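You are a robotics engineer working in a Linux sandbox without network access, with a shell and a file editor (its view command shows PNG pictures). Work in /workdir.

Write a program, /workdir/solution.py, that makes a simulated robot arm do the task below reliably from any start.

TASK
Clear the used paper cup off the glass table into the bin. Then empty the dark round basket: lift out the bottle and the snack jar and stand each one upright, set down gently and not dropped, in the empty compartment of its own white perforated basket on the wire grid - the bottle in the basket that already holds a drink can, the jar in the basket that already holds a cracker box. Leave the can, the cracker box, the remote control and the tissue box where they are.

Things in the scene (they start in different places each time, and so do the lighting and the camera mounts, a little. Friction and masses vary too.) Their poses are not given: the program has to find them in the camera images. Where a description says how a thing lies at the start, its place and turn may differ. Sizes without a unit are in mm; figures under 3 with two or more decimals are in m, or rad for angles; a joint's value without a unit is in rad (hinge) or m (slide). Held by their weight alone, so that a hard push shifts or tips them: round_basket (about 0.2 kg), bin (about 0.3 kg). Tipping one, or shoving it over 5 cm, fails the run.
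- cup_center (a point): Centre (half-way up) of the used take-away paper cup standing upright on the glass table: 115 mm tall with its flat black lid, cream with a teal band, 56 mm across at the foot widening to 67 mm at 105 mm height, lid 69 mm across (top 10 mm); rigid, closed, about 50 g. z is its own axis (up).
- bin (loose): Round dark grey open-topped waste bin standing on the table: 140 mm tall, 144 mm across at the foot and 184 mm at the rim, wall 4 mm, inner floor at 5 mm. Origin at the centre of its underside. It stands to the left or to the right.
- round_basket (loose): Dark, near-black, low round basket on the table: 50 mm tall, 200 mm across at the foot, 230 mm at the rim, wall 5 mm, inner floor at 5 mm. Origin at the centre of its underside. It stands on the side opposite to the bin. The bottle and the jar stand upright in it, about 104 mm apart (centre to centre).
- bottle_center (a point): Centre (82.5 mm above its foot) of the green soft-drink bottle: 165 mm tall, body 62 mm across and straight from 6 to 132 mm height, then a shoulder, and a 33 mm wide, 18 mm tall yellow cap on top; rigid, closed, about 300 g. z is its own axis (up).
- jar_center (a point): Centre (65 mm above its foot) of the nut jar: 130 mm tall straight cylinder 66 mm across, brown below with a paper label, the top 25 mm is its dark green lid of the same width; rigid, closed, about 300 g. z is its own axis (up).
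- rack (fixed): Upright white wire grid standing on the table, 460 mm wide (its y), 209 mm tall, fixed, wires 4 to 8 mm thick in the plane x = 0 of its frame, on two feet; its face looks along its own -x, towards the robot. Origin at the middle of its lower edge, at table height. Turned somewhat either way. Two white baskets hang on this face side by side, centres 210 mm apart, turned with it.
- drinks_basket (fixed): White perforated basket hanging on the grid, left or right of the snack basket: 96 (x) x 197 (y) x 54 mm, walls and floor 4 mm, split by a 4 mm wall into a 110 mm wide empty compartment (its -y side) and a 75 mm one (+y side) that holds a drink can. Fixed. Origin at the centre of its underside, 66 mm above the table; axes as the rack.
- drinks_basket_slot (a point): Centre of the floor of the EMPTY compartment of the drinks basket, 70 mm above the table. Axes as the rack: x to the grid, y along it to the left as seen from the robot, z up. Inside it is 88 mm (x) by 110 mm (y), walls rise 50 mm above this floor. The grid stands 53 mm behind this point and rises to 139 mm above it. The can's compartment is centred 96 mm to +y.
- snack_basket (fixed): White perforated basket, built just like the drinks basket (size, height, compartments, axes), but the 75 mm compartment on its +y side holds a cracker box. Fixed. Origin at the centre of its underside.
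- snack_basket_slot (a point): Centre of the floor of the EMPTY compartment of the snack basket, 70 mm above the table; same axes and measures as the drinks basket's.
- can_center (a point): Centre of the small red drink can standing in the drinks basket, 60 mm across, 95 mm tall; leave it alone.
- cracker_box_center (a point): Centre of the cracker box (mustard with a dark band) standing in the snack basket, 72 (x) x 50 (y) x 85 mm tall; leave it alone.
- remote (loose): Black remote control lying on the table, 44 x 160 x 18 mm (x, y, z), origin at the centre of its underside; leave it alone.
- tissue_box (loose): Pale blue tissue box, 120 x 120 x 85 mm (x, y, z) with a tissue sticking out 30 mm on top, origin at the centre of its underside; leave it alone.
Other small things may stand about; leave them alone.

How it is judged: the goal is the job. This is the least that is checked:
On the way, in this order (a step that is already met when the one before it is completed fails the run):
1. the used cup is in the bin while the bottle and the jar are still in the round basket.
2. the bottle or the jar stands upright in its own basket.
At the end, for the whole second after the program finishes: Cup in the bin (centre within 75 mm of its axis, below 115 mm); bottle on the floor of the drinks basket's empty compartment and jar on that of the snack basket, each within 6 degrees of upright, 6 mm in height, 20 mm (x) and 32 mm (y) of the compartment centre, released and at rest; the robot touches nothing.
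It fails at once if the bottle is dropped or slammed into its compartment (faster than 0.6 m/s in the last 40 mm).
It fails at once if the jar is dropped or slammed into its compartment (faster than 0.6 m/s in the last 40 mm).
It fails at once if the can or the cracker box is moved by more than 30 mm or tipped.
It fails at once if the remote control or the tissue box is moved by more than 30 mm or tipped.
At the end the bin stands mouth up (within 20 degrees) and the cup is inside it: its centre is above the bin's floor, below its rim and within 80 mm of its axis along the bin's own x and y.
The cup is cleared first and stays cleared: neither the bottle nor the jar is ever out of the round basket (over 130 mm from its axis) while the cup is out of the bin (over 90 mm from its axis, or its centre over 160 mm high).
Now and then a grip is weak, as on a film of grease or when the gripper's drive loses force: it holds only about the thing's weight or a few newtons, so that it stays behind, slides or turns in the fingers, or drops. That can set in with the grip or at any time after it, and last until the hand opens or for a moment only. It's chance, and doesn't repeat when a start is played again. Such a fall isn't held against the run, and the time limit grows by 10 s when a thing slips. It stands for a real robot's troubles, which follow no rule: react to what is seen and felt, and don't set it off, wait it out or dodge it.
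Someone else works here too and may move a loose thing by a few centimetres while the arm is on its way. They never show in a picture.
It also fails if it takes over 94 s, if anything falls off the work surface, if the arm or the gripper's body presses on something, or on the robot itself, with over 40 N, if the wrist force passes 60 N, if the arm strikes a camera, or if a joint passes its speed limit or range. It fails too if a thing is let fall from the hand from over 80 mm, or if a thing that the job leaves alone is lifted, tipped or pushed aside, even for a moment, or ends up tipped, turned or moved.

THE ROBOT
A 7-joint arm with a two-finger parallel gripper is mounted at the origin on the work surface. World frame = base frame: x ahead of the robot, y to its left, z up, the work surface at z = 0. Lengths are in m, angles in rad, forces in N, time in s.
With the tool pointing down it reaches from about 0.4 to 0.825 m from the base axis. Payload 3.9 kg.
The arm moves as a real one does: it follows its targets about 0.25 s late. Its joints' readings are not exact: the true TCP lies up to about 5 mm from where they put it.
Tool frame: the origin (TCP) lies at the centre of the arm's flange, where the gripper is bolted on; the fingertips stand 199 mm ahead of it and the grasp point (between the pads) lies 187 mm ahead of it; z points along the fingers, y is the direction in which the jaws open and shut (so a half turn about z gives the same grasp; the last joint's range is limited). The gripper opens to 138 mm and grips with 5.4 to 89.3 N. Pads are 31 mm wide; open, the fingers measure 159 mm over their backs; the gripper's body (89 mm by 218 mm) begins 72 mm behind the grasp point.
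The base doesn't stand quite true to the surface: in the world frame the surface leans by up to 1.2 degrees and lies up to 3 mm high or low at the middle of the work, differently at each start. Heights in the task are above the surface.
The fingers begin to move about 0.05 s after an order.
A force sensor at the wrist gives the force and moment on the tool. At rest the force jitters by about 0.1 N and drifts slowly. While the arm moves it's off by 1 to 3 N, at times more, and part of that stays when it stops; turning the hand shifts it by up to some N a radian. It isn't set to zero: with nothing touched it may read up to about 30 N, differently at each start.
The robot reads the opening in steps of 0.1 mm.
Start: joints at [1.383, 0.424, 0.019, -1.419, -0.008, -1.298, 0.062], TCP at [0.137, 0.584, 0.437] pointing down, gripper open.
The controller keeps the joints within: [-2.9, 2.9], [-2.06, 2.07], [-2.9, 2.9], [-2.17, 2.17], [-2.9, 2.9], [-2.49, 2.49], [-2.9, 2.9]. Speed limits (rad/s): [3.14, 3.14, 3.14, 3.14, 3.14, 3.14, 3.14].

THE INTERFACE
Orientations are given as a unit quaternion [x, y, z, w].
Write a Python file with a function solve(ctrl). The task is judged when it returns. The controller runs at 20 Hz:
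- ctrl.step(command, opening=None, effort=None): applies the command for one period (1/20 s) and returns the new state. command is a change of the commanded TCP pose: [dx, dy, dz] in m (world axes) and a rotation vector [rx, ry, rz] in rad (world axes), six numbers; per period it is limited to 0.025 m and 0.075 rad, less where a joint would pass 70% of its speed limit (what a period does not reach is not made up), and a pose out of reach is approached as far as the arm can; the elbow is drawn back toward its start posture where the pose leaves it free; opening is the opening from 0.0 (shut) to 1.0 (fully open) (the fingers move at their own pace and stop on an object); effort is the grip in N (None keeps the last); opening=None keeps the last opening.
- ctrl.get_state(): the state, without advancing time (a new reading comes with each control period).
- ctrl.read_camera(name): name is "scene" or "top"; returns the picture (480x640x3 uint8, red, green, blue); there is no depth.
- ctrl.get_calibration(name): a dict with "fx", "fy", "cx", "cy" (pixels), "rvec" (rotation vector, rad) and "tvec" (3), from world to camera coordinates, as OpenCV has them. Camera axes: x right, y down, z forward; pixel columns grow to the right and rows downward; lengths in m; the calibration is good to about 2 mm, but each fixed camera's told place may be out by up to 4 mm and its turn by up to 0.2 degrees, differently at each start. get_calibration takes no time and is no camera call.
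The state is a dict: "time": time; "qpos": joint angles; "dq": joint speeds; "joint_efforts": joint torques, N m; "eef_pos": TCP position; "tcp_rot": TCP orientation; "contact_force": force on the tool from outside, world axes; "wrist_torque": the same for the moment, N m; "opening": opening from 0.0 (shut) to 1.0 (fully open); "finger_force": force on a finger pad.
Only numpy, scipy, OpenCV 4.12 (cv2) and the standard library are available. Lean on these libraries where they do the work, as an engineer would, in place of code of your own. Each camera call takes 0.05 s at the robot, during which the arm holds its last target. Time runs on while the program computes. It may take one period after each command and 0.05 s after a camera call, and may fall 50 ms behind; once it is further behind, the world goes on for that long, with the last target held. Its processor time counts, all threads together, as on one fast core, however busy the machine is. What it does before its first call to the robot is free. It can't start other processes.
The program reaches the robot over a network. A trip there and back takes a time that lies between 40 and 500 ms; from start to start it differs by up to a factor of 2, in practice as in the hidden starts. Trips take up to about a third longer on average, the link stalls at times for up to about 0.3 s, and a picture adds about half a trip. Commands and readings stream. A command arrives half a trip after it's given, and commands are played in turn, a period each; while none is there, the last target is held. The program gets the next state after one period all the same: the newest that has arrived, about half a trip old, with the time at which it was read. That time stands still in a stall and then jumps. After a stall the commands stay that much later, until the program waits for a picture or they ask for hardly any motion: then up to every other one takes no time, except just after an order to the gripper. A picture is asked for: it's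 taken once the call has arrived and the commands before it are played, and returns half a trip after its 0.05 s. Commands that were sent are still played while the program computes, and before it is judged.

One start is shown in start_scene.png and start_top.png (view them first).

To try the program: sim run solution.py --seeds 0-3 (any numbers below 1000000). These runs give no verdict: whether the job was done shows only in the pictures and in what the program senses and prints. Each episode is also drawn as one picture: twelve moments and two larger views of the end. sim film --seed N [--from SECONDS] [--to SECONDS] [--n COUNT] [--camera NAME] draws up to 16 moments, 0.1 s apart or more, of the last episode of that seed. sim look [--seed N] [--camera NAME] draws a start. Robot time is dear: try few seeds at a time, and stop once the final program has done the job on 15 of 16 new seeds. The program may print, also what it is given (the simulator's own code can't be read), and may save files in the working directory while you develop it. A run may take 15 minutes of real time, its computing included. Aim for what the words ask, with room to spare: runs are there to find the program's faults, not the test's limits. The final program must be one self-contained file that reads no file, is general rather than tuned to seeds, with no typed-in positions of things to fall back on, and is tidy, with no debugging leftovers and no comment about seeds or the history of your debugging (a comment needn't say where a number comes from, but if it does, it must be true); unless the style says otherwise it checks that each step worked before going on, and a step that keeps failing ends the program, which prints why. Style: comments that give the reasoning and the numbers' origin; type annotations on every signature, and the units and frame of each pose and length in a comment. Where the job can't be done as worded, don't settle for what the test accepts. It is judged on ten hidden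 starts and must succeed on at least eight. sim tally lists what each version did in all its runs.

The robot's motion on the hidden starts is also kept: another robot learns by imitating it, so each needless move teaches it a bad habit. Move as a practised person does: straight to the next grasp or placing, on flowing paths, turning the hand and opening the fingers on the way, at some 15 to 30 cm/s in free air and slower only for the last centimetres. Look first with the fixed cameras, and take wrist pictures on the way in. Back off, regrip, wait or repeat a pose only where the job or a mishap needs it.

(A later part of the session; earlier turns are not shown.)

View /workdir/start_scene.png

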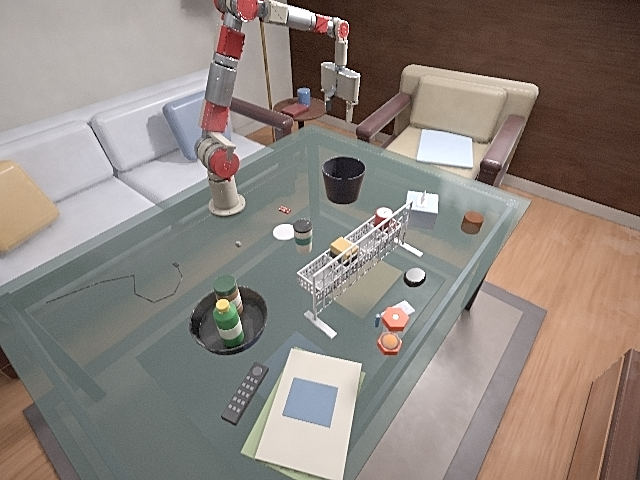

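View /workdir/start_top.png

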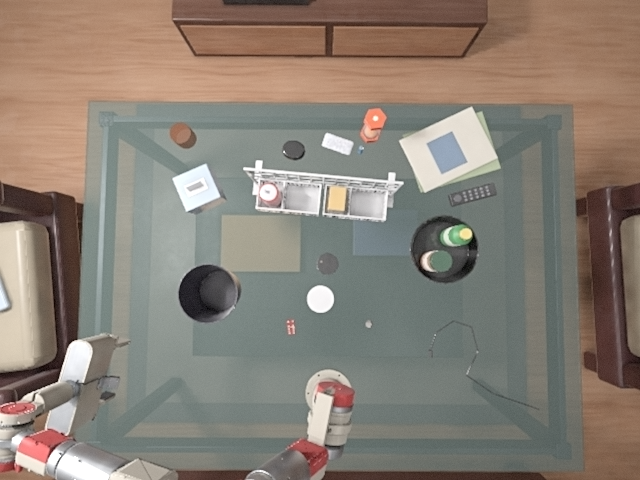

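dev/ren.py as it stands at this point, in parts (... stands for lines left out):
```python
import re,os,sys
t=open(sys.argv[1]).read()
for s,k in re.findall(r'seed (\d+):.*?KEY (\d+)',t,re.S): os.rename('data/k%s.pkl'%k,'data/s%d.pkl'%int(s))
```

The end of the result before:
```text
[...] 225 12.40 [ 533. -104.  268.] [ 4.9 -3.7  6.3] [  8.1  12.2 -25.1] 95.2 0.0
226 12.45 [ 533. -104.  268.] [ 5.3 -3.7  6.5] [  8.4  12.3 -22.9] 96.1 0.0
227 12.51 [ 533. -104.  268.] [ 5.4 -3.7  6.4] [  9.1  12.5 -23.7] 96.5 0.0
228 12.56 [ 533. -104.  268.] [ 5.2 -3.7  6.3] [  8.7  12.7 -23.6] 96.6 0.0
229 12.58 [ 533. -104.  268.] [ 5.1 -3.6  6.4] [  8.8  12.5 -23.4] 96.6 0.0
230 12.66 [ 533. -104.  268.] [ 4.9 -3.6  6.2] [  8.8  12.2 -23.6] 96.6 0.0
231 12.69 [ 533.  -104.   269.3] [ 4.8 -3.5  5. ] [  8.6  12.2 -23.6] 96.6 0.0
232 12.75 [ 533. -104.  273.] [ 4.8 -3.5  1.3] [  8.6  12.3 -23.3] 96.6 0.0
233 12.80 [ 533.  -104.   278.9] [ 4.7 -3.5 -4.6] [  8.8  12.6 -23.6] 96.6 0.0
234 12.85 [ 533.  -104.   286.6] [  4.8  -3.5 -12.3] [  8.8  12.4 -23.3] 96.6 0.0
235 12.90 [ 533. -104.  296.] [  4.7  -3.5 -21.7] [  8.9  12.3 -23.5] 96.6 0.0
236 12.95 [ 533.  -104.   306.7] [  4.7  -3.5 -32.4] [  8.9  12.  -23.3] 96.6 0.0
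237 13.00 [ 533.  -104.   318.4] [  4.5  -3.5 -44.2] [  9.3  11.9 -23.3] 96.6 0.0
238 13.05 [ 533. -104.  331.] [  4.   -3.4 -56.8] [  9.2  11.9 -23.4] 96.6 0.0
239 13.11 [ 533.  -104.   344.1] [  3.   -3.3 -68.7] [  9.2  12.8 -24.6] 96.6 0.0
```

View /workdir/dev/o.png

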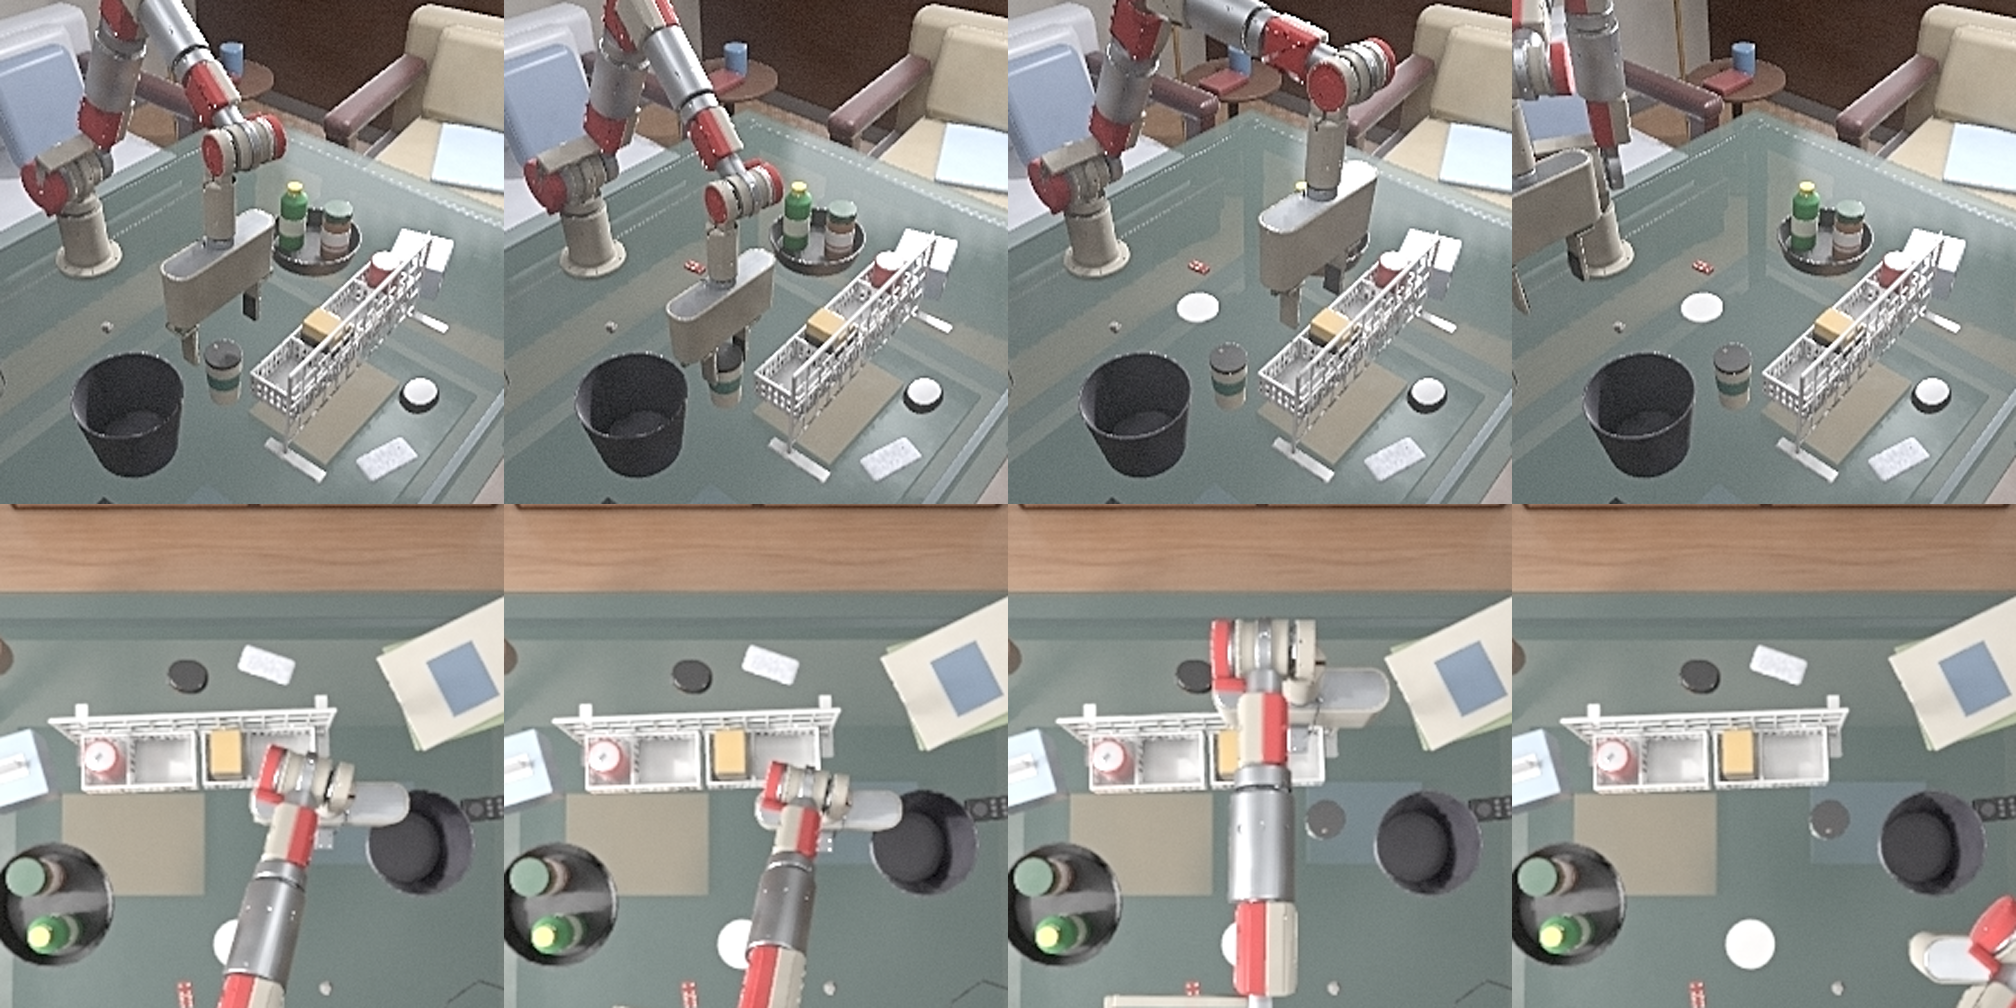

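```bash
cd /workdir; python3 - <<'E'
s=open('dev/vis.py').read()
s=s.replace('''from __future__ import annotations

from dataclasses import dataclass, field, replace
from typing import Any, Callable, Iterable, Sequence
''','''"""Clear the cup into the bin, then stand the bottle and the jar in their white baskets.

The things' known shapes are matched against both fixed cameras. Each is then gripped from above,
carried on a smooth path and lowered until the wrist feels it stand. A picture before every descent
catches what has been moved meanwhile; after a slip the thing is found again and the step repeated.

Lengths are in m, angles in rad, forces in N and times in s. Positions are in the world (base) frame
unless a comment says otherwise. The hand's position means its grasp point, between the pads.
"""

from __future__ import annotations

from dataclasses import dataclass, field, replace
from itertools import product
from typing import Any, Callable, Iterable, Sequence
''').replace('''from scipy.optimize import least_squares
''','''from scipy.ndimage import gaussian_filter1d
from scipy.optimize import least_squares
from scipy.spatial import ConvexHull
''').replace('''    """A step that cannot be completed; the text says why."""
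''','''    """The job cannot be completed; the text says why."""


class Mishap(Exception):
    """A step went wrong but may be tried again; the text says what happened."""
''').replace('''# --------------------------------------------------------------------------- the things''','''def corners(box: Any) -> Array:
    """The eight corners (m, in the box's own frame) of a box given as (low corner, high corner)."""
    return np.array(list(product(*zip(*box))))


# --------------------------------------------------------------------------- the things''')
s=s.replace("(.045, .090, .147, .165),","(.003, .045, .090, .147, .165),").replace("(.080, .105, .130),","(0, .080, .105, .130),")
s=s.replace('''        return bool(self.axis[2] > 0.9)
''','''        return bool(self.axis[2] > 0.98)

    def hull(self) -> Array:
        """World points (m) round its side."""
        across = np.linalg.svd(self.axis[None])[2][1:]
        ring = np.array([heading(a)[:2] for a in np.arange(12) * np.pi / 6]) @ across
        return np.vstack([self.at(height) + radius * ring for height, radius in self.shape.profile])
''')
s=s.replace('''    def hide(self, points: Array) -> None:
        """Ignore the part of the picture covered by the hull of these world points (m)."""
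        cv2.fillConvexPoly(self.clear, cv2.convexHull(np.int32(np.round(self.camera.project(points)))), 0)

    def match(self, thing: Thing, feet: Array) -> Array:
        """Score of the thing with its foot at each of `feet` (m, world frame, all near thing.foot)."""
''','''    def hide(self, solids: Iterable[Array]) -> None:
        """From now on ignore just what these solids cover; each is the hull of world points (m)."""
        self.clear[:] = 1
        for points in solids:
            cv2.fillConvexPoly(self.clear, cv2.convexHull(np.int32(np.round(self.camera.project(points)))), 0)

    def match(self, thing: Thing, feet: Array) -> Array:
        """Outline and colour scores (two rows, at most 0.5 each) of the thing at each of `feet`.

        The feet are world points (m) near thing.foot.
        """
''').replace('''        score = np.zeros(len(feet))
''','''        scores = []
''').replace('''            score += (values * clear) @ weights / ((clear + 1) @ weights)
        return score''','''            scores.append((values * clear) @ weights / ((clear + 1) @ weights))
        return np.array(scores)''')
a=s.index('def best_shift');b=s.index('# The searched part')
s=s[:a]+'''def best_shift(views: Sequence[View], thing: Thing, shifts: Array, colour_weight: float = 1.0) -> Thing:
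    """The thing moved by whichever of `shifts` (m, world axes) suits the views best."""
    outline, colour = np.mean([view.match(thing, thing.foot + shifts) for view in views], axis=0)
    best = np.argmax(outline + colour_weight * colour)
    return replace(thing, foot=thing.foot + shifts[best], score=float(outline[best] + colour[best]))


def fit(views: Sequence[View], thing: Thing, reach: float, plane: Array = np.eye(3)) -> Thing:
    """The thing slid to its best match within `reach` (m) along the first two rows of `plane` (world axes).

    Colour picks out the right thing, but shading biases it, so the outline decides the fine position.
    """
    thing = best_shift(views, thing, square(reach, 0.004) @ plane)
    thing = best_shift(views, thing, square(0.008, 0.002) @ plane, 0.2)
    return best_shift(views, thing, square(0.0014, 0.0007) @ plane, 0.2)


'''+s[b:]
a=s.index('def candidates');b=s.index('def find_rack')
s=s[:a]+'''def candidates(views: Sequence[View], guesses: Iterable[Thing], step: float, count: int) -> list[Thing]:
    """The `count` best matches, at most one from the tile round each guess, on a grid of `step` (m)."""
    shifts = square(TILE / 2, step)
    return sorted((best_shift(views, guess, shifts) for guess in guesses), key=lambda t: -t.score)[:count]


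'''+s[b:]
s=s.replace("    # The two baskets' empty floors and the cracker box are no lines, so the search starts wide and blurred.\n","    # Blurring the lines lets the first, wide search take long steps.\n")
s=s.replace("return np.concatenate([x[:15] * 0.3, np.ravel(misses) / 0.4 * 0.3])","return np.concatenate([x[:15], np.ravel(misses) / 0.4])  # a fit is good to about 0.4 px").replace("f_scale=0.6","f_scale=2.0")
s+='''

def find_fallen(views: Sequence[View], shape: Shape, places: Array) -> Thing:
    """The best match of a shape lying or leaning on the surface near any of `places` (m, world frame)."""
    def posed(centre: Array, yaw: float, rise: float) -> Thing:
        axis = np.cos(rise) * heading(yaw) + np.sin(rise) * UP
        return Thing(shape, centre - axis * shape.height / 2, axis)

    def refine(thing: Thing) -> Thing:
        for turn, step in ((0.2, 0.005), (0.1, 0.004), (0.1, 0.003), (0.04, 0.0015)):
            shifts = step * np.array(list(product((-2, -1, 0, 1, 2), (-2, -1, 0, 1, 2), (-1, 0, 1))))
            yaw, rise = bearing(thing.axis), np.arcsin(thing.axis[2])
            thing = max((best_shift(views, posed(thing.centre, yaw + a * turn, rise + b * turn), shifts)
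                         for a, b in ((0, 0), (1, 0), (-1, 0), (0, 1), (0, -1))), key=lambda t: t.score)
        return thing

    guesses = [posed(place + shape.radius * UP, yaw, 0.0) for place in places for yaw in np.arange(16) * np.pi / 8]
    return max((refine(thing) for thing in candidates(views[:1], guesses, 0.01, 5)), key=lambda t: t.score)


# --------------------------------------------------------------------------- the hand

GRASP_REACH = 0.187  # m from the TCP to the grasp point, along tool z
FULL_OPENING = 0.138  # m
APPROACH_GAP = 0.018  # m between each pad and a thing: twice the camera and arm errors
RELEASE_GAP = 0.009  # m: little enough to keep the fingers off the can and the cracker box
GRIP = 20.0  # N: holds 3 N with much to spare, yet lets a thing slide before the wrist's 60 N limit


def pointing_down(yaw: float) -> Rotation:
    """Tool orientation with the fingers down and tool x at `yaw` (rad) from world x."""
    return Rotation.from_euler("xz", [np.pi, yaw])


def hand_boxes(opening: float) -> list[tuple[tuple[float, ...], tuple[float, ...]]]:
    """The fingers and the body at an opening (m), as boxes (m, tool axes, about the grasp point)."""
    fingers = [((-0.0155, side * opening / 2, -0.072), (0.0155, side * (opening / 2 + 0.0105), 0.012)) for side in (1, -1)]
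    return fingers + [((-0.0445, -0.109, -GRASP_REACH), (0.0445, 0.109, -0.072))]


def hand_points(opening: float) -> Array:
    """Points (m, tool axes, about the grasp point) on the fingers and on the underside of the body."""
    *fingers, (low, high) = hand_boxes(opening)
    underside = product(np.linspace(low[0], high[0], 4), np.linspace(low[1], high[1], 9), [high[2]])
    return np.vstack([corners(finger) for finger in fingers] + [list(underside)])


# --------------------------------------------------------------------------- the table


class World:
    """What is known about the table, kept up to date from pictures."""

    def __init__(self, top: View, scene: View) -> None:
        """Survey the table from the first two pictures."""
        views = (top, scene)
        racks = find_rack(top, scene)
        for view, rack in zip(views, racks):
            view.hide(rack.to_world(corners(box)) for box in RACK_SOLIDS)
        # Until the surface's lean is known the views differ by up to 2 cm, so each is fitted by itself.
        pairs: dict[Shape, tuple[Thing, Thing]] = {}
        for shape in (BASKET, BIN, BOTTLE, JAR):
            feet = [pairs[BASKET][0].foot + FLOOR * UP] if shape in (BOTTLE, JAR) else TILES
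            found = [fit([top], t, 0.004) for t in candidates([top], (Thing(shape, foot) for foot in feet), 0.007, 2)]
            pairs[shape] = max(((t, fit([scene], t, 0.02)) for t in found), key=lambda p: p[0].score + p[1].score)
        landmark = (BASKET_X, 0.0, CRACKER_TOP)  # rack frame: amid the wires that were fitted
        cameras, self.plane = adjust([view.camera for view in views], np.array(
            [[pair[i].at(0.8 * shape.height) for shape, pair in pairs.items()] + [racks[i].to_world(landmark)]
             for i in (0, 1)]))
        ray = racks[0].to_world(landmark) - top.camera.eye
        ray = cameras[0].rotation.T @ top.camera.rotation @ ray
        height = CRACKER_TOP + table_height(self.plane, racks[0].origin)
        seen = cameras[0].eye + ray * (height - cameras[0].eye[2]) / ray[2]
        self.rack = Rack(racks[0].origin + seen - racks[0].to_world(landmark), racks[0].yaw)
        self.cameras = dict(zip(("top", "scene"), cameras))
        top.camera, scene.camera = cameras

        self.things = {shape: replace(pair[0], foot=pair[0].foot + table_height(self.plane, pair[0].foot) * UP)
                       for shape, pair in pairs.items()}
        for shape, thing in self.things.items():
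            self.things[shape] = fit(self.unmask(views, thing), thing, 0.008)
        self.things[CUP] = self.find_standing(views, CUP)
        for thing in self.things.values():
            if thing.score < SEEN:
                raise Failure(f"the {thing.shape.name} is not to be found in the pictures")

        boxes = self.rack.to_world([(BASKET_X, y + FILLED_Y, CRACKER_TOP) for y in BASKET_YS])
        snack = int(colour_match(top.sample(top.lab, boxes, square(0.015, 0.005)), CRACKER_COLOUR).mean(1).argmax())
        self.slots = {shape: self.rack.to_world((BASKET_X, BASKET_YS[i] + SLOT_Y, SLOT_FLOOR))
                      for shape, i in ((JAR, snack), (BOTTLE, 1 - snack))}

    def on_table(self, point: Array) -> Array:
        """The point of the surface (m, world frame) below a world point."""
        return np.append(point[:2], table_height(self.plane, point))

    def goal(self, shape: Shape) -> Array:
        """Where the foot of the cup, the bottle or the jar belongs (m, world frame)."""
        return self.things[BIN].at(FLOOR) if shape is CUP else self.slots[shape]

    def is_done(self, shape: Shape) -> bool:
        """Whether the thing, as last seen or felt, is where it belongs."""
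        thing, goal = self.things[shape], self.goal(shape)
        if shape is CUP:
            return level_distance(thing.centre, goal) < 0.06 and thing.centre[2] - goal[2] < 0.1
        return thing.upright and level_distance(thing.foot, goal) < 0.032 and abs(thing.foot[2] - goal[2]) < 0.015

    def unmask(self, views: Sequence[View], thing: Thing, hand: Sequence[Array] = ()) -> Sequence[View]:
        """The views, set to ignore whatever stands between their camera and the thing."""
        solids = [self.rack.to_world(corners(box)) for box in RACK_SOLIDS] + list(hand)
        solids += [other.hull() for other in self.things.values() if other.shape not in (thing.shape, BIN, BASKET)]
        for view in views:
            depth = np.linalg.norm(thing.at(0.7 * thing.shape.height) - view.camera.eye)
            view.hide(solid for solid in solids if np.linalg.norm(solid.mean(0) - view.camera.eye) < depth)
        return views

    def find_standing(self, views: Sequence[View], shape: Shape) -> Thing:
        """The best match of a shape standing anywhere on the table."""
        for view in views:
            view.hide(self.rack.to_world(corners(box)) for box in RACK_SOLIDS)
        found = candidates(views, (Thing(shape, self.on_table(tile)) for tile in TILES), 0.007, 3)
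        found = [replace(thing, foot=self.support(thing.foot)) for thing in found]
        return max((fit(self.unmask(views, thing), thing, 0.008) for thing in found), key=lambda t: t.score)

    def support(self, point: Array) -> Array:
        """The point (m, world frame) of the surface, or of a container's floor, below a world point."""
        inside = any(level_distance(point, self.things[shape].foot) < shape.radius for shape in (BIN, BASKET))
        return self.on_table(point) + FLOOR * inside * UP

    def track(self, views: Sequence[View], shape: Shape, hand: Sequence[Array]) -> bool:
        """Follow a thing that may have been shifted a few centimetres; False if it is not seen."""
        known = self.things[shape]
        views = self.unmask(views, known, hand)
        here, best = fit(views, known, 0.0), fit(views, known, 0.06)
        moved = best.score > here.score + 0.05
        seen = best if moved else here
        if seen.score < GLIMPSED + 0.05 * moved:
            return False
        # One view alone is less exact than the survey, so it only overrules it by a clear margin.
        if len(views) > 1 or level_distance(seen.foot, known.foot) > 0.007:
            self.things[shape] = seen
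        return True

    def search(self, views: Sequence[View], shape: Shape, hand: Sequence[Array]) -> None:
        """Find a thing that was lost, wherever and however it now stands or lies."""
        for container in (BIN, BASKET):
            self.track(views, container, hand)
        at_goal = Thing(shape, self.goal(shape))
        found = [fit(self.unmask(views, at_goal), at_goal, 0.024), self.find_standing(views, shape)]
        if max(thing.score for thing in found) < CERTAIN:
            for view in views:
                view.hide(hand)
            found.append(find_fallen(views, shape, np.array([self.on_table(tile) for tile in TILES])))
        best = max(found, key=lambda t: t.score)
        if best.score < SEEN:
            raise Failure(f"the {shape.name} is lost: it is not to be found in the pictures")
        self.things[shape] = best

    def obstacles(self, points: Array, skip: Shape | None) -> list[tuple[Array, float, Shape | None]]:
        """Every obstacle as a pillar: the points' level distances (m) from it, its top's z, and its shape."""
        pillars: list[tuple[Array, float, Shape | None]] = []
        local = self.rack.to_local(points.reshape(-1, 3)).reshape(points.shape)
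        for low, high in RACK_SOLIDS + [GRID]:
            outside = np.maximum(np.maximum(low - local, local - high), 0)[..., :2]
            pillars.append((np.linalg.norm(outside, axis=-1), self.rack.origin[2] + high[2], None))
        for shape, thing in self.things.items():
            if shape is not skip:
                spine = np.linspace(thing.foot, thing.at(shape.height), 1 if thing.upright else 6)
                distance = np.linalg.norm(points[..., None, :2] - spine[:, :2], axis=-1).min(-1) - shape.radius
                pillars.append((distance, thing.hull()[:, 2].max(), shape))
        return pillars

    def clearance(self, points: Array, skip: Shape) -> float:
        """Least distance (m) of world points from the obstacles; the bin and the round basket are hollow."""
        return min(float(np.hypot(np.maximum(np.abs(gap + 0.005) - 0.005 if shape in (BIN, BASKET) else gap, 0),
                                  np.maximum(points[:, 2] - top, 0)).min())
                   for gap, top, shape in self.obstacles(points, skip))

    def headroom(self, points: Array, skip: Shape | None) -> Array:
        """How far (m) each row of world points must rise to top the obstacles below and beside it."""
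        rise = (table_height(self.plane, points) - points[..., 2]).max(-1)
        for gap, top, shape in self.obstacles(points, skip):
            near = gap < (0.035 if shape else 0.010)  # a loose thing may have been shifted unseen
            rise = np.maximum(rise, np.where(near, top - points[..., 2], -np.inf).max(-1))
        return rise


# --------------------------------------------------------------------------- moving

PERIOD = 0.05  # s
CRUISE, ACCELERATION, TURN_RATE = 0.28, 0.7, 1.1  # m/s, m/s^2, rad/s
PATH_STEP = 0.002  # m between the samples of a path
INNER_REACH = 0.42  # m from the base axis: just outside the arm's 0.4 m


def resample(path: Array) -> Array:
    """A polyline's rows at even steps along it; the first three columns are a point (m, world frame)."""
    length = np.append(0, np.cumsum(np.linalg.norm(np.diff(path[:, :3], axis=0), axis=1) + 1e-9))
    steps = np.linspace(0, length[-1], max(3, int(length[-1] / PATH_STEP)))
    return np.column_stack([np.interp(steps, length, column) for column in path.T])


def rounded(path: Array, radius: float) -> Array:
    """A polyline resampled, with its corners smoothed over about `radius` (m) and its ends kept."""
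    path = resample(path)
    pad = int(4 * radius / PATH_STEP) + 1
    padded = np.pad(path, ((pad, pad), (0, 0)), mode="reflect", reflect_type="odd")
    return resample(gaussian_filter1d(padded, radius / PATH_STEP, axis=0)[pad:-pad])


def upper_hull(heights: Array) -> Array:
    """The taut string over evenly spaced heights (m): the shortest way over them."""
    index = np.arange(len(heights))
    points = np.vstack([np.column_stack([index, heights]), [(0, -1), (index[-1], -1)]])
    knots = np.sort([i for i in ConvexHull(points).vertices if i < len(heights)])
    return np.interp(index, knots, heights[knots])


def timed(path: Array, turn: float, limit: Array | float) -> Array:
    """The rows of an evenly sampled path to command period by period, from rest to rest.

    The columns are a point (m, world frame) and the share done of a turn by `turn` (rad).
    `limit` (m/s) caps the speed, over all or at each sample.
    """
    step = max(np.linalg.norm(path[1, :3] - path[0, :3]), 1e-6)
    curvature = np.linalg.norm(np.gradient(np.gradient(path[:, :3], axis=0), axis=0), axis=1) / step ** 2
    speed = np.minimum(limit, np.sqrt(ACCELERATION / (curvature + 1e-6)))
    speed = np.minimum(speed, TURN_RATE * step / (turn * np.abs(np.gradient(path[:, 3])) + 1e-9))
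    speed[[0, -1]] = 0
    for order in (speed, speed[::-1]):
        for i in range(1, len(order)):
            order[i] = min(order[i], np.sqrt(order[i - 1] ** 2 + 2 * ACCELERATION * step))
    times = np.append(0, np.cumsum(2 * step / (speed[1:] + speed[:-1])))
    ticks = np.linspace(0, times[-1], int(np.ceil(times[-1] / PERIOD)) + 1)[1:]
    return np.column_stack([np.interp(ticks, times, column) for column in path.T])


class Arm:
    """The robot, commanded by the pose of its grasp point (m, world frame)."""

    def __init__(self, ctrl: Any) -> None:
        self.ctrl = ctrl
        self.state = ctrl.get_state()
        self.position, self.rotation = self.measured()  # as last commanded
        self.opening = FULL_OPENING  # m, as last commanded

    def measured(self) -> tuple[Array, Rotation]:
        """The grasp point (m) and the tool's orientation in the world frame, as last read."""
        rotation = Rotation.from_quat(self.state["tcp_rot"])
        return self.state["eef_pos"] + rotation.apply(GRASP_REACH * UP), rotation

    @property
    def width(self) -> float:
        """The opening (m) as last read."""
        return self.state["opening"] * FULL_OPENING

    @property
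    def force(self) -> Array:
        """The wrist force (N, world axes) as last read; only its changes mean anything."""
        return np.array(self.state["contact_force"])

    def solids(self) -> list[Array]:
        """The corners (m, world frame) of the fingers and of the body."""
        position, rotation = self.measured()
        return [position + rotation.apply(corners(box)) for box in hand_boxes(self.width)]

    def step(self, position: Array, rotation: Rotation) -> None:
        """Command a pose (m, world frame) for one period."""
        shift = position - self.position - rotation.apply(GRASP_REACH * UP) + self.rotation.apply(GRASP_REACH * UP)
        command = np.append(shift, (rotation * self.rotation.inv()).as_rotvec())
        self.state = self.ctrl.step(command, opening=self.opening / FULL_OPENING, effort=GRIP)
        self.position, self.rotation = position, rotation

    def wait(self, until: Callable[[], bool], seconds: float) -> bool:
        """Hold still until a condition is met; False if `seconds` pass first."""
        for _ in range(round(seconds / PERIOD)):
            if until():
                return True
            self.step(self.position, self.rotation)
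        return until()

    def follow(self, path: Array, rotation: Rotation, limit: Array | float, stop: Callable[[], bool]) -> bool:
        """Run along a path (see `timed`), turning to `rotation`; False if `stop` cut it short."""
        turning = Slerp([0, 1], Rotation.concatenate([self.rotation, rotation]))
        for *position, share in timed(path, (rotation * self.rotation.inv()).magnitude(), limit):
            self.step(np.array(position), turning(np.clip(share, 0, 1)))
            if stop():
                return False
        return True

    def line(self, goal: Array, speed: float, stop: Callable[[], bool] = lambda: False) -> bool:
        """Move straight to a point (m, world frame) at `speed` (m/s); False if `stop` cut it short."""
        return self.follow(resample(np.array([[*self.position, 0], [*goal, 1]])), self.rotation, speed, stop)

    def yield_to_contact(self, lift: float) -> None:
        """Take back the commands that ran on past a contact, and rise by `lift` (m) from where it was."""
        goal = self.position + (self.measured()[0][2] + lift - self.position[2]) * UP
        for position in np.linspace(self.position, goal, int(abs(goal[2] - self.position[2]) / 0.02) + 2)[1:]:
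            self.step(position, self.rotation)

    def resync(self) -> None:
        """Come to rest and take the reading as the commanded pose: what was not reached is not made up."""
        self.wait(lambda: False, 0.4)
        self.wait(lambda: np.abs(self.state["dq"]).max() < 0.04, 1.0)
        self.position, self.rotation = self.measured()


# --------------------------------------------------------------------------- the job

TRIES = 4  # for each thing
EMPTY_MARGIN = 0.035  # m by which the empty hand passes over obstacles
LOADED_MARGIN = 0.042  # m for a carried thing, which may have slid down in the fingers
BUMP = 10.0  # N: clear of the 1 to 3 N by which the wrist force is off in motion
TOUCH = 3.5  # N: a thing set down, felt while creeping
CREEP = 0.015  # m/s: the arm runs on for about 0.4 s after a touch, at about 5 N/mm


class Job:
    """Sees, moves and checks, one thing after the other."""

    def __init__(self, ctrl: Any) -> None:
        self.ctrl = ctrl
        self.world = World(*(View(ctrl.read_camera(name), Camera.from_calibration(ctrl.get_calibration(name)))
                             for name in ("top", "scene")))
        self.arm = Arm(ctrl)
        self.load: Thing | None = None  # the held thing, in tool axes about the grasp point
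        self.grip_width = 0.0  # m, when it was gripped

    def look(self, *names: str) -> list[View]:
        """Take pictures, and the arm's state that goes with them."""
        views = [View(self.ctrl.read_camera(name), self.world.cameras[name]) for name in names]
        self.arm.state = self.ctrl.get_state()
        return views

    def held(self) -> Thing:
        """The held thing in the world frame, as the arm's last reading puts it."""
        position, rotation = self.arm.measured()
        return replace(self.load, foot=position + rotation.apply(self.load.foot), axis=rotation.apply(self.load.axis))

    def hold(self, thing: Thing) -> None:
        """Note that the hand holds a thing that is posed so in the world frame."""
        position, rotation = self.arm.measured()
        self.load = replace(thing, foot=rotation.inv().apply(thing.foot - position), axis=rotation.inv().apply(thing.axis))

    def check_grip(self) -> None:
        """Raise a Mishap if the fingers have closed in: the thing has left them, or all but."""
        if self.load and self.arm.width < self.grip_width - 0.012:
            raise Mishap("it slipped from the fingers")

    def travel(self, goal: Array, rotation: Rotation, bend: Array | None = None, opening: float | None = None) -> None:
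        """Go by the shortest smooth way over the obstacles to a safe height above `goal` (m, world frame).

        The way curves toward `bend` (m, world frame). The fingers take `opening` (m) once they are clear.
        """
        arm, start = self.arm, self.arm.position
        t = np.linspace(0, 1, 60)[:, None]
        bend = (start + goal) / 2 if bend is None else bend
        way = (1 - t) ** 2 * start + 2 * t * (1 - t) * bend + t ** 2 * goal
        radius = np.hypot(way[:, 0], way[:, 1])
        way[:, :2] *= np.maximum(1, min(INNER_REACH, radius[0], radius[-1]) / radius)[:, None]
        share = 3 * t[:, 0] ** 2 - 2 * t[:, 0] ** 3
        turns = Slerp([0, 1], Rotation.concatenate([arm.rotation, rotation]))(share).as_matrix()
        body = np.vstack([hand_points(arm.width), self.load.hull() if self.load else hand_points(opening or arm.width)])
        rise = self.world.headroom(way[:, None] + body @ turns.transpose(0, 2, 1), self.load and self.load.shape)
        heights = np.maximum(way[:, 2] + rise + (LOADED_MARGIN if self.load else EMPTY_MARGIN), way[:, 2].min())
        clear_height = heights[0]
        heights[[0, -1]] = np.maximum(heights[[0, -1]], (start[2], goal[2]))
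        way[:, 2] = upper_hull(heights)
        path = rounded(np.vstack([[*start, 0], np.column_stack([way, share])]), 0.018)
        resting = arm.force

        def watch() -> bool:
            if opening and arm.position[2] > clear_height - 0.01 or opening and level_distance(arm.position, start) > 0.05:
                arm.opening = opening
            self.check_grip()
            return np.linalg.norm(arm.force - resting) > 2.5 * BUMP

        if not arm.follow(path, rotation, CRUISE, watch):
            raise Mishap("the hand bumped into something")
        arm.opening = opening or arm.opening

    def descent(self, goal: Array) -> Array:
        """The path down to a point (m, world frame); any level correction is made first."""
        start = self.arm.position
        above = np.append(goal[:2], max(goal[2], start[2] - 0.015))
        return rounded(np.array([[*start, 0], [*above, 1], [*goal, 1]]), 0.008)

    def choose_grasp(self, thing: Thing) -> tuple[Array, Rotation]:
        """The grasp point (m, world frame) and tool orientation for a thing, with room for the hand."""
        shape = thing.shape
        if thing.upright:
            # Jaws along the rack need no turn later, and an error that the cameras make at both the
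            # pick and the slot then cancels in the slot's narrow direction.
            turns = np.radians(np.arange(-90, 91, 5))
            options = [(thing.at(shape.grip), pointing_down(self.world.rack.yaw + turn), 0.01 * abs(turn)) for turn in turns]
        else:
            options = self.fallen_grasps(thing)
        points = hand_points(2 * (shape.radius + APPROACH_GAP))
        rooms = np.array([self.world.clearance(point + rotation.apply(points), shape) for point, rotation, _ in options])
        best = int(np.argmax(np.minimum(rooms, 0.022) - [cost for *_, cost in options] - (rooms < 0.003)))
        if rooms[best] < 0.003:
            raise Failure(f"there is no room for the hand round the {shape.name}")
        return options[best][:2]

    def fallen_grasps(self, thing: Thing) -> list[tuple[Array, Rotation, float]]:
        raise Failure("fallen")

    def pick(self, shape: Shape) -> None:
        """Go to a thing, see whether it has been moved meanwhile, and grip it."""
        arm, world = self.arm, self.world
        self.travel(*self.choose_grasp(world.things[shape]), opening=2 * (shape.radius + APPROACH_GAP))
        views = self.look("scene")
        for other in (BASKET, JAR) if shape is BOTTLE else ():
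            world.track(views, other, arm.solids())
        if not world.track(views, shape, arm.solids()):
            raise Mishap("it is not where it was")
        self.confirm(views, ORDER[:ORDER.index(shape)])
        point, rotation = self.choose_grasp(world.things[shape])
        resting = arm.force

        def bumped() -> bool:
            return np.linalg.norm(arm.force - resting) > BUMP

        if not arm.follow(self.descent(point), rotation, 0.13, bumped):
            arm.yield_to_contact(0.015)
            raise Mishap("a finger met something on the way down")
        # The fingers take long enough to close for the arm to make up its last few millimetres.
        if not arm.wait(lambda: bumped() or np.linalg.norm(arm.measured()[0] - point) < 0.008, 1.2) or bumped():
            arm.yield_to_contact(0.015)
            raise Mishap("the hand did not get down to it")
        arm.opening = 0.0
        arm.wait(lambda: arm.state["finger_force"] > GRIP / 2 and arm.width < 2 * shape.radius + 0.003, 1.0)
        self.grip_width = arm.width
        if abs(self.grip_width - 2 * shape.radius) > (0.004 if world.things[shape].upright else 0.01):
            raise Mishap(f"the fingers closed to {self.grip_width * 1000:.0f} mm, not squarely on it")
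        if arm.state["finger_force"] < GRIP / 2:
            raise Mishap("the grip is weak")
        thing = world.things[shape]
        self.load = replace(thing, foot=rotation.inv().apply(thing.foot - point), axis=rotation.inv().apply(thing.axis))

    def confirm(self, views: Sequence[View], shapes: Sequence[Shape]) -> None:
        """Check in the pictures that things which were put away are still there."""
        for shape in shapes:
            thing = self.world.things[shape]
            seen = fit(self.world.unmask(views, thing, self.arm.solids()), thing, 0.02)
            print("   confirm", shape.name, round(seen.score, 2), ((seen.foot - thing.foot) * 1e3).round(1))

    def put_away(self, shape: Shape) -> None:
        """Carry the held thing to the bin or its slot, look again, and set it down."""
        arm, world = self.arm, self.world
        if shape is CUP:
            # The cup is round, so the hand just keeps its turn relative to the arm.
            rotation = Rotation.from_rotvec((bearing(world.goal(CUP)) - bearing(arm.position)) / 2 * UP) * arm.rotation
            self.travel(world.goal(CUP) - rotation.apply(self.load.foot), rotation)
        else:
            # Coming in from the front keeps the load from passing over the can or the cracker box.
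            rotation = pointing_down(world.rack.yaw)
            goal = world.goal(shape) - rotation.apply(self.load.foot)
            self.travel(goal, rotation, bend=goal - 0.14 * heading(world.rack.yaw))
        views = self.look("scene")
        self.check_grip()
        if shape is CUP:
            world.things[CUP] = self.held()
            if not world.track(views, BIN, arm.solids()):
                print("bin not seen")
        self.look_at_load(views)
        self.set_down(world.goal(shape))

    def look_at_load(self, views: Sequence[View]) -> None:
        """See how the held thing sits: the jaws fix it across the pads, but not along them."""
        expected = self.held()
        along_pads = self.arm.rotation.apply(np.eye(3)[[0, 2, 1]])
        views[0].hide(self.arm.solids()[2:])
        seen = fit(views, expected, 0.04, along_pads)
        print("   load", round(seen.score, 2), ((seen.foot - expected.foot) * 1e3).round(1))

    def set_down(self, floor: Array) -> None:
        """Lower the held thing until its foot is felt to stand at `floor` (m, world frame), and let go."""
        arm, shape = self.arm, self.load.shape
        goal = floor - arm.rotation.apply(self.load.foot)
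        path = self.descent(goal - 0.02 * UP)
        height = path[:, 2] - goal[2]
        # Moderate past a slot's rim, so that meeting it is harmless, and creeping at the floor.
        limit = np.interp(height, (0.008, 0.02, 0.06, 0.09), (CREEP, 0.06, 0.06, 0.16))
        resting = arm.force

        def touched() -> bool:
            self.check_grip()
            creeping = arm.measured()[0][2] - goal[2] < 0.015
            return arm.force[2] - resting[2] > (TOUCH if creeping else 0.6 * BUMP)

        if arm.follow(path, arm.rotation, limit, touched) and not arm.wait(touched, 0.6):
            raise Mishap("no floor was felt under it")
        arm.yield_to_contact(0.0)
        early = arm.position[2] - goal[2]
        print("   touch", round(early * 1e3, 1))
        if early > 0.03:
            raise Mishap("it met the rim")
        self.world.things[shape] = Thing(shape, floor)
        self.release()

    def release(self) -> None:
        """Open the fingers just clear of the held thing."""
        self.arm.opening = 2 * (self.load.shape.radius + RELEASE_GAP)
        self.load = None
        self.arm.wait(lambda: False, 0.15)  # the fingers are quicker than the arm, so it need not see them open

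    def recover(self, shape: Shape) -> None:
        """Let go, find the thing again, and be ready for another try."""
        arm, world = self.arm, self.world
        self.load = None
        arm.opening = 2 * (shape.radius + APPROACH_GAP)
        arm.resync()
        self.step_aside()
        world.search(self.look("top", "scene"), shape, arm.solids())

    def step_aside(self) -> None:
        """Swing the arm to the left, out of both cameras' way."""
        angle = np.clip(bearing(self.arm.position) + 0.9, 1.0, 1.45)
        self.travel(0.5 * heading(angle) + 0.28 * UP, pointing_down(angle - 0.5))

    def run(self) -> None:
        """Put the three things away in order."""
        for shape in ORDER:
            for _ in range(TRIES):
                try:
                    self.pick(shape)
                    self.put_away(shape)
                except Mishap as mishap:
                    print(f"{self.arm.state['time']:.1f} s, {shape.name}: {mishap}")
                    self.recover(shape)
                if self.world.is_done(shape):
                    break
            else:
                raise Failure(f"the {shape.name} was not put away in {TRIES} tries")
        self.arm.line(self.arm.position + 0.11 * UP, 0.2)
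        self.confirm(self.look("scene"), ORDER)


def solve(ctrl: Any) -> None:
    """Do the job, or print why it had to stop."""
    try:
        Job(ctrl).run()
        print("Done.")
    except Failure as failure:
        print(f"Stopped: {failure}.")
'''
s=s.replace('''RACK_BOXES = [((-0.101, -0.204, 0.066), (0.0, 0.204, WALL_TOP)), ((-0.004, -0.23, 0.0), (0.004, 0.23, GRID_TOP))] + [
    ((-0.089, y + FILLED_Y - 0.03, SLOT_FLOOR), (-0.017, y + FILLED_Y + 0.03, CAN_TOP)) for y in BASKET_YS]''','''GRID = ((-0.004, -0.23, 0.0), (0.004, 0.23, GRID_TOP))
RACK_SOLIDS = [((-0.101, y - 0.099, 0.066), (-0.005, y + 0.099, WALL_TOP)) for y in BASKET_YS] + [
    ((-0.089, y + FILLED_Y - 0.03, SLOT_FLOOR), (-0.017, y + FILLED_Y + 0.03, CAN_TOP)) for y in BASKET_YS]''').replace("# Solid boxes (low corner, high corner) round the baskets, their contents and the grid.","# Boxes (low corner, high corner) round the see-through grid, and round the baskets and their contents.")
s=s.replace('''CRACKER_COLOUR = np.float32([190, 3, 30])
''','''CRACKER_COLOUR = np.float32([190, 3, 30])
ORDER = (CUP, BOTTLE, JAR)  # the taller bottle goes before the jar, so that the hand's body clears both
FLOOR = 0.005  # m: inner floor of the bin and of the round basket
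# Match scores: in practice pictures a thing in plain view scores 0.55 to 0.75, one half hidden about 0.4.
GLIMPSED, SEEN, CERTAIN = 0.3, 0.4, 0.6
''')
open('solution.py','w').write(s)
E
cat > dev/t2.py <<'E'
import sys;sys.path.insert(0,'/workdir')
from solution import *
import pickle,time
for i in range(20):
    d=pickle.load(open(f'/workdir/data/s{i}.pkl','rb'));t0=time.process_time()
    V=top,sc=[View(d[c],Camera.from_calibration(d[c+'_cal'])) for c in('top','scene')]
    w=World(*V)
    print(i,'%.2f'%(time.process_time()-t0),(w.plane*1e3).round(),(w.rack.origin*1e3).round(),'L' if w.slots[JAR][1]>w.slots[BOTTLE][1] else 'R',end=' ')
    for s,t in w.things.items():
        a=fit(w.unmask([top],t),t,.004);b=fit(w.unmask([sc],t),t,.06)
        print(s.name[:3],(t.foot[:2]*1e3).round(),((b.foot-a.foot)[:2]*1e3).round(),'%.2f %.2f'%(a.score,b.score),end='|')
    print()
E
python3 dev/t2.py
cat > dev/mk.py <<'E'
import sys
s=open('/workdir/solution.py').read()
s+='''
import pickle as _p, traceback as _tb
class _Px:
    def __init__(s,c): s.c=c;s.L=[];s.P=[];s.job=None
    def step(s,cmd,opening=None,effort=None):
        st=s.c.step(cmd,opening=opening,effort=effort);s.L.append((np.array(cmd),opening,st,s.job.arm.position.copy()));return st
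    def get_state(s): return s.c.get_state()
    def get_calibration(s,n): return s.c.get_calibration(n)
    def read_camera(s,n):
        im=s.c.read_camera(n);s.P.append((n,im,s.c.get_state(),len(s.L)));return im
_solve=solve
_run=Job.run
def _r(self): self.ctrl.job=self;_run(self)
Job.run=_r
_tr=World.track
def _t(self,views,shape,hand):
    a=self.things[shape];r=_tr(self,views,shape,hand);b=self.things[shape]
    if not r or level_distance(a.foot,b.foot)>.003: print('   track',shape.name,r,((b.foot-a.foot)*1e3).round(),round(b.score,2))
    return r
World.track=_t
def solve(ctrl):
    px=_Px(ctrl);k='%06d'%(abs(ctrl.get_calibration('top')['tvec'][0])*1e7%1e6);print('KEY',k)
    try:
        _solve(px);j=px.job;print('T',round(ctrl.get_state()['time'],1))
        if j:
            j.load=None;j.arm.line(j.arm.position+.04*UP,.2);j.step_aside();j.arm.wait(lambda:False,.4);V=j.look('top','scene');w=j.world
            for sh in ORDER:
                t=Thing(sh,w.goal(sh));V[0].hide([]);f=fit(V[:1],t,.03);print('   final',sh.name,round(f.score,2),((w.rack.to_local(f.foot)-w.rack.to_local(t.foot))[:2]*1e3).round(1),end='')
            print()
    except Exception: print(_tb.format_exc())
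    _p.dump(dict(L=px.L,P=px.P,cal={n:ctrl.get_calibration(n) for n in('top','scene')}),open('data/k%s.pkl'%k,'wb'))
'''
if len(sys.argv)>1: s+=open(sys.argv[1]).read()
open('/workdir/dev/run.py','w').write(s)
E
cat > dev/go.sh <<'E'
cd /workdir; python3 dev/mk.py $2; sim run dev/run.py --seeds $1 > dev/last.log; python3 - <<'P'
import re,os
t=open('dev/last.log').read()
for s,k in re.findall(r'seed (\d+):.*?KEY (\d+)',t,re.S):
    if os.path.exists('data/k%s.pkl'%k): os.rename('data/k%s.pkl'%k,'data/r%d.pkl'%int(s))
P
grep -v -e KEY -e printed: dev/last.log | sed 's/(forces smoothed.*limit)//'
E
```

```text
0 0.84 [-4.  5.  1.] [697.  98.   1.] R rou [388. 370.] [2. 1.] 0.58 0.47|bin [ 493. -288.] [-1.  1.] 0.74 0.78|bot [338. 356.] [-1.  1.] 0.59 0.59|jar [435. 393.] [-1.  3.] 0.62 0.51|cup [ 533. -104.] [1. 1.] 0.74 0.67|
1 0.65 [-10.   0.  -1.] [711.  50.  -3.] R rou [ 458. -298.] [ 1. -1.] 0.64 0.54|bin [358. 281.] [-2. -1.] 0.72 0.70|bot [ 412. -276.] [-1.  1.] 0.62 0.44|jar [ 505. -322.] [ 1. -1.] 0.72 0.67|cup [541.  40.] [3. 2.] 0.70 0.64|
2 0.67 [-7.  5.  1.] [716.  34.  -1.] R rou [459. 289.] [-2.  1.] 0.61 0.45|bin [ 331. -352.] [1. 3.] 0.69 0.66|bot [506. 314.] [-4.  1.] 0.62 0.65|jar [412. 272.] [1. 1.] 0.69 0.66|cup [533. -43.] [-1.  1.] 0.66 0.60|
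3 0.71 [-2.  9.  0.] [695.  66.   0.] L rou [ 442. -359.] [ 1. -1.] 0.60 0.53|bin [439. 160.] [-1.  7.] 0.69 0.68|bot [ 448. -411.] [1. 1.] 0.58 0.63|jar [ 433. -306.] [0. 0.] 0.73 0.68|cup [491. -42.] [3. 1.] 0.68 0.66|
4 0.76 [-10.  -2.   1.] [704.  66.  -1.] R rou [356. 309.] [0. 2.] 0.58 0.51|bin [ 360. -286.] [-1.  2.] 0.73 0.77|bot [408. 333.] [-1. -2.] 0.62 0.57|jar [310. 294.] [-1.  1.] 0.67 0.62|cup [538.  61.] [ 1. -1.] 0.70 0.55|
5 0.75 [-6. 14. -0.] [710.  -1.  -2.] R rou [ 422. -386.] [ 1. -3.] 0.60 0.50|bin [337. 265.] [-9. -4.] 0.73 0.73|bot [ 399. -430.] [1. 1.] 0.58 0.61|jar [ 461. -345.] [1. 1.] 0.72 0.69|cup [503.  22.] [4. 2.] 0.70 0.67|
6 0.71 [-6.  1.  0.] [695.  88.  -1.] R rou [495. 321.] [ 1. -1.] 0.65 0.33|bin [ 411. -301.] [0. 1.] 0.73 0.78|bot [519. 374.] [-2.  1.] 0.60 0.42|jar [469. 277.] [0. 1.] 0.61 0.50|cup [531. -36.] [-1.  0.] 0.70 0.57|
7 0.74 [8. 0. 0.] [709. -10.   2.] R rou [ 440. -352.] [ 0. -1.] 0.59 0.53|bin [426. 329.] [ 0. -3.] 0.70 0.76|bot [ 400. -384.] [1. 1.] 0.64 0.62|jar [ 479. -316.] [1. 1.] 0.71 0.68|cup [548. -11.] [-5.  7.] 0.67 0.49|
8 0.72 [-4. -6. -1.] [633. -62.  -1.] R rou [517. 357.] [0. 1.] 0.58 0.50|bin [ 352. -376.] [1. 1.] 0.69 0.75|bot [550. 320.] [ 0. -1.] 0.64 0.42|jar [476. 400.] [-1.  3.] 0.66 0.36|cup [458. -70.] [ 1. -1.] 0.66 0.54|
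9 0.77 [-8. -4.  1.] [711.  57.  -1.] L rou [ 454. -285.] [ 1. -1.] 0.60 0.52|bin [452. 229.] [-4.  0.] 0.74 0.69|bot [ 418. -243.] [-1.  1.] 0.63 0.51|jar [ 493. -318.] [-1.  1.] 0.69 0.67|cup [482.  -8.] [4. 2.] 0.67 0.67|
10 0.81 [-7.  2.  0.] [714.  20.  -1.] R rou [530. 243.] [4. 2.] 0.62 0.31|bin [ 351. -418.] [-3.  3.] 0.69 0.75|bot [575. 274.] [-3.  1.] 0.57 0.30|jar [488. 217.] [-3.  1.] 0.63 0.58|cup [ 504. -151.] [1. 1.] 0.67 0.69|
11 0.79 [ 9. -9.  0.] [681.  46.   1.] R rou [499. 383.] [-3.  1.] 0.57 0.36|bin [ 420. -354.] [1. 0.] 0.72 0.70|bot [552. 402.] [-1. -5.] 0.59 0.51|jar [451. 375.] [ 2. -4.] 0.59 0.65|cup [509.  55.] [ 3. -9.] 0.71 0.57|
12 0.81 [ 16. -14.  -0.] [699.  31.   2.] L rou [ 497. -297.] [ 1. -1.] 0.65 0.49|bin [333. 361.] [-5.  2.] 0.68 0.69|bot [ 459. -337.] [-1.  0.] 0.61 0.63|jar [ 533. -259.] [-2.  1.] 0.74 0.71|cup [536.  66.] [-4. -1.] 0.69 0.55|
13 0.80 [-11.   6.   0.] [678.  29.  -1.] L rou [ 375. -286.] [ 1. -2.] 0.62 0.51|bin [440. 220.] [-5.  3.] 0.68 0.69|bot [ 349. -334.] [0. 2.] 0.60 0.64|jar [ 405. -242.] [0. 1.] 0.72 0.67|cup [462.  42.] [5. 0.] 0.66 0.69|
14 0.77 [ 3. -7.  0.] [700. -16.   1.] R rou [ 515. -281.] [ 0. -3.] 0.60 0.58|bin [385. 295.] [3. 2.] 0.65 0.72|bot [ 559. -307.] [0. 1.] 0.64 0.59|jar [ 474. -247.] [-1. -1.] 0.70 0.50|cup [531.  18.] [-1.  2.] 0.69 0.56|
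15 0.76 [-9.  6. -0.] [719. -19.  -3.] L rou [441. 281.] [2. 1.] 0.57 0.39|bin [ 475. -227.] [1. 0.] 0.64 0.68|bot [490. 295.] [-3.  1.] 0.61 0.55|jar [393. 268.] [0. 0.] 0.67 0.57|cup [454.  98.] [3. 0.] 0.59 0.66|
16 0.71 [-3. -7.  1.] [680.  71.  -0.] L rou [ 334. -318.] [-1. -3.] 0.62 0.48|bin [368. 315.] [ 1. -1.] 0.69 0.69|bot [ 313. -366.] [1. 1.] 0.60 0.62|jar [ 364. -270.] [-1.  1.] 0.73 0.64|cup [ 488. -104.] [3. 0.] 0.70 0.67|
17 0.73 [-8.  3. -1.] [649.  43.  -2.] L rou [393. 300.] [2. 1.] 0.63 0.38|bin [ 331. -365.] [0. 1.] 0.67 0.68|bot [370. 254.] [-1.  0.] 0.61 0.61|jar [412. 356.] [-3. -1.] 0.54 0.56|cup [ 405. -210.] [6. 1.] 0.63 0.69|
18 0.72 [2. 3. 0.] [707. 117.   1.] R rou [ 431. -377.] [ 0. -2.] 0.58 0.54|bin [442. 318.] [-5. -5.] 0.74 0.74|bot [ 485. -363.] [1. 1.] 0.63 0.64|jar [ 380. -387.] [1. 0.] 0.73 0.64|cup [519.  89.] [ 5. -2.] 0.67 0.64|
19 0.75 [8. 2. 0.] [667.  66.   2.] R rou [ 411. -390.] [ 1. -2.] 0.55 0.51|bin [291. 321.] [3. 0.] 0.66 0.72|bot [ 462. -380.] [0. 0.] 0.62 0.66|jar [ 362. -404.] [-1.  0.] 0.70 0.65|cup [489. -71.] [1. 1.] 0.68 0.66|
```

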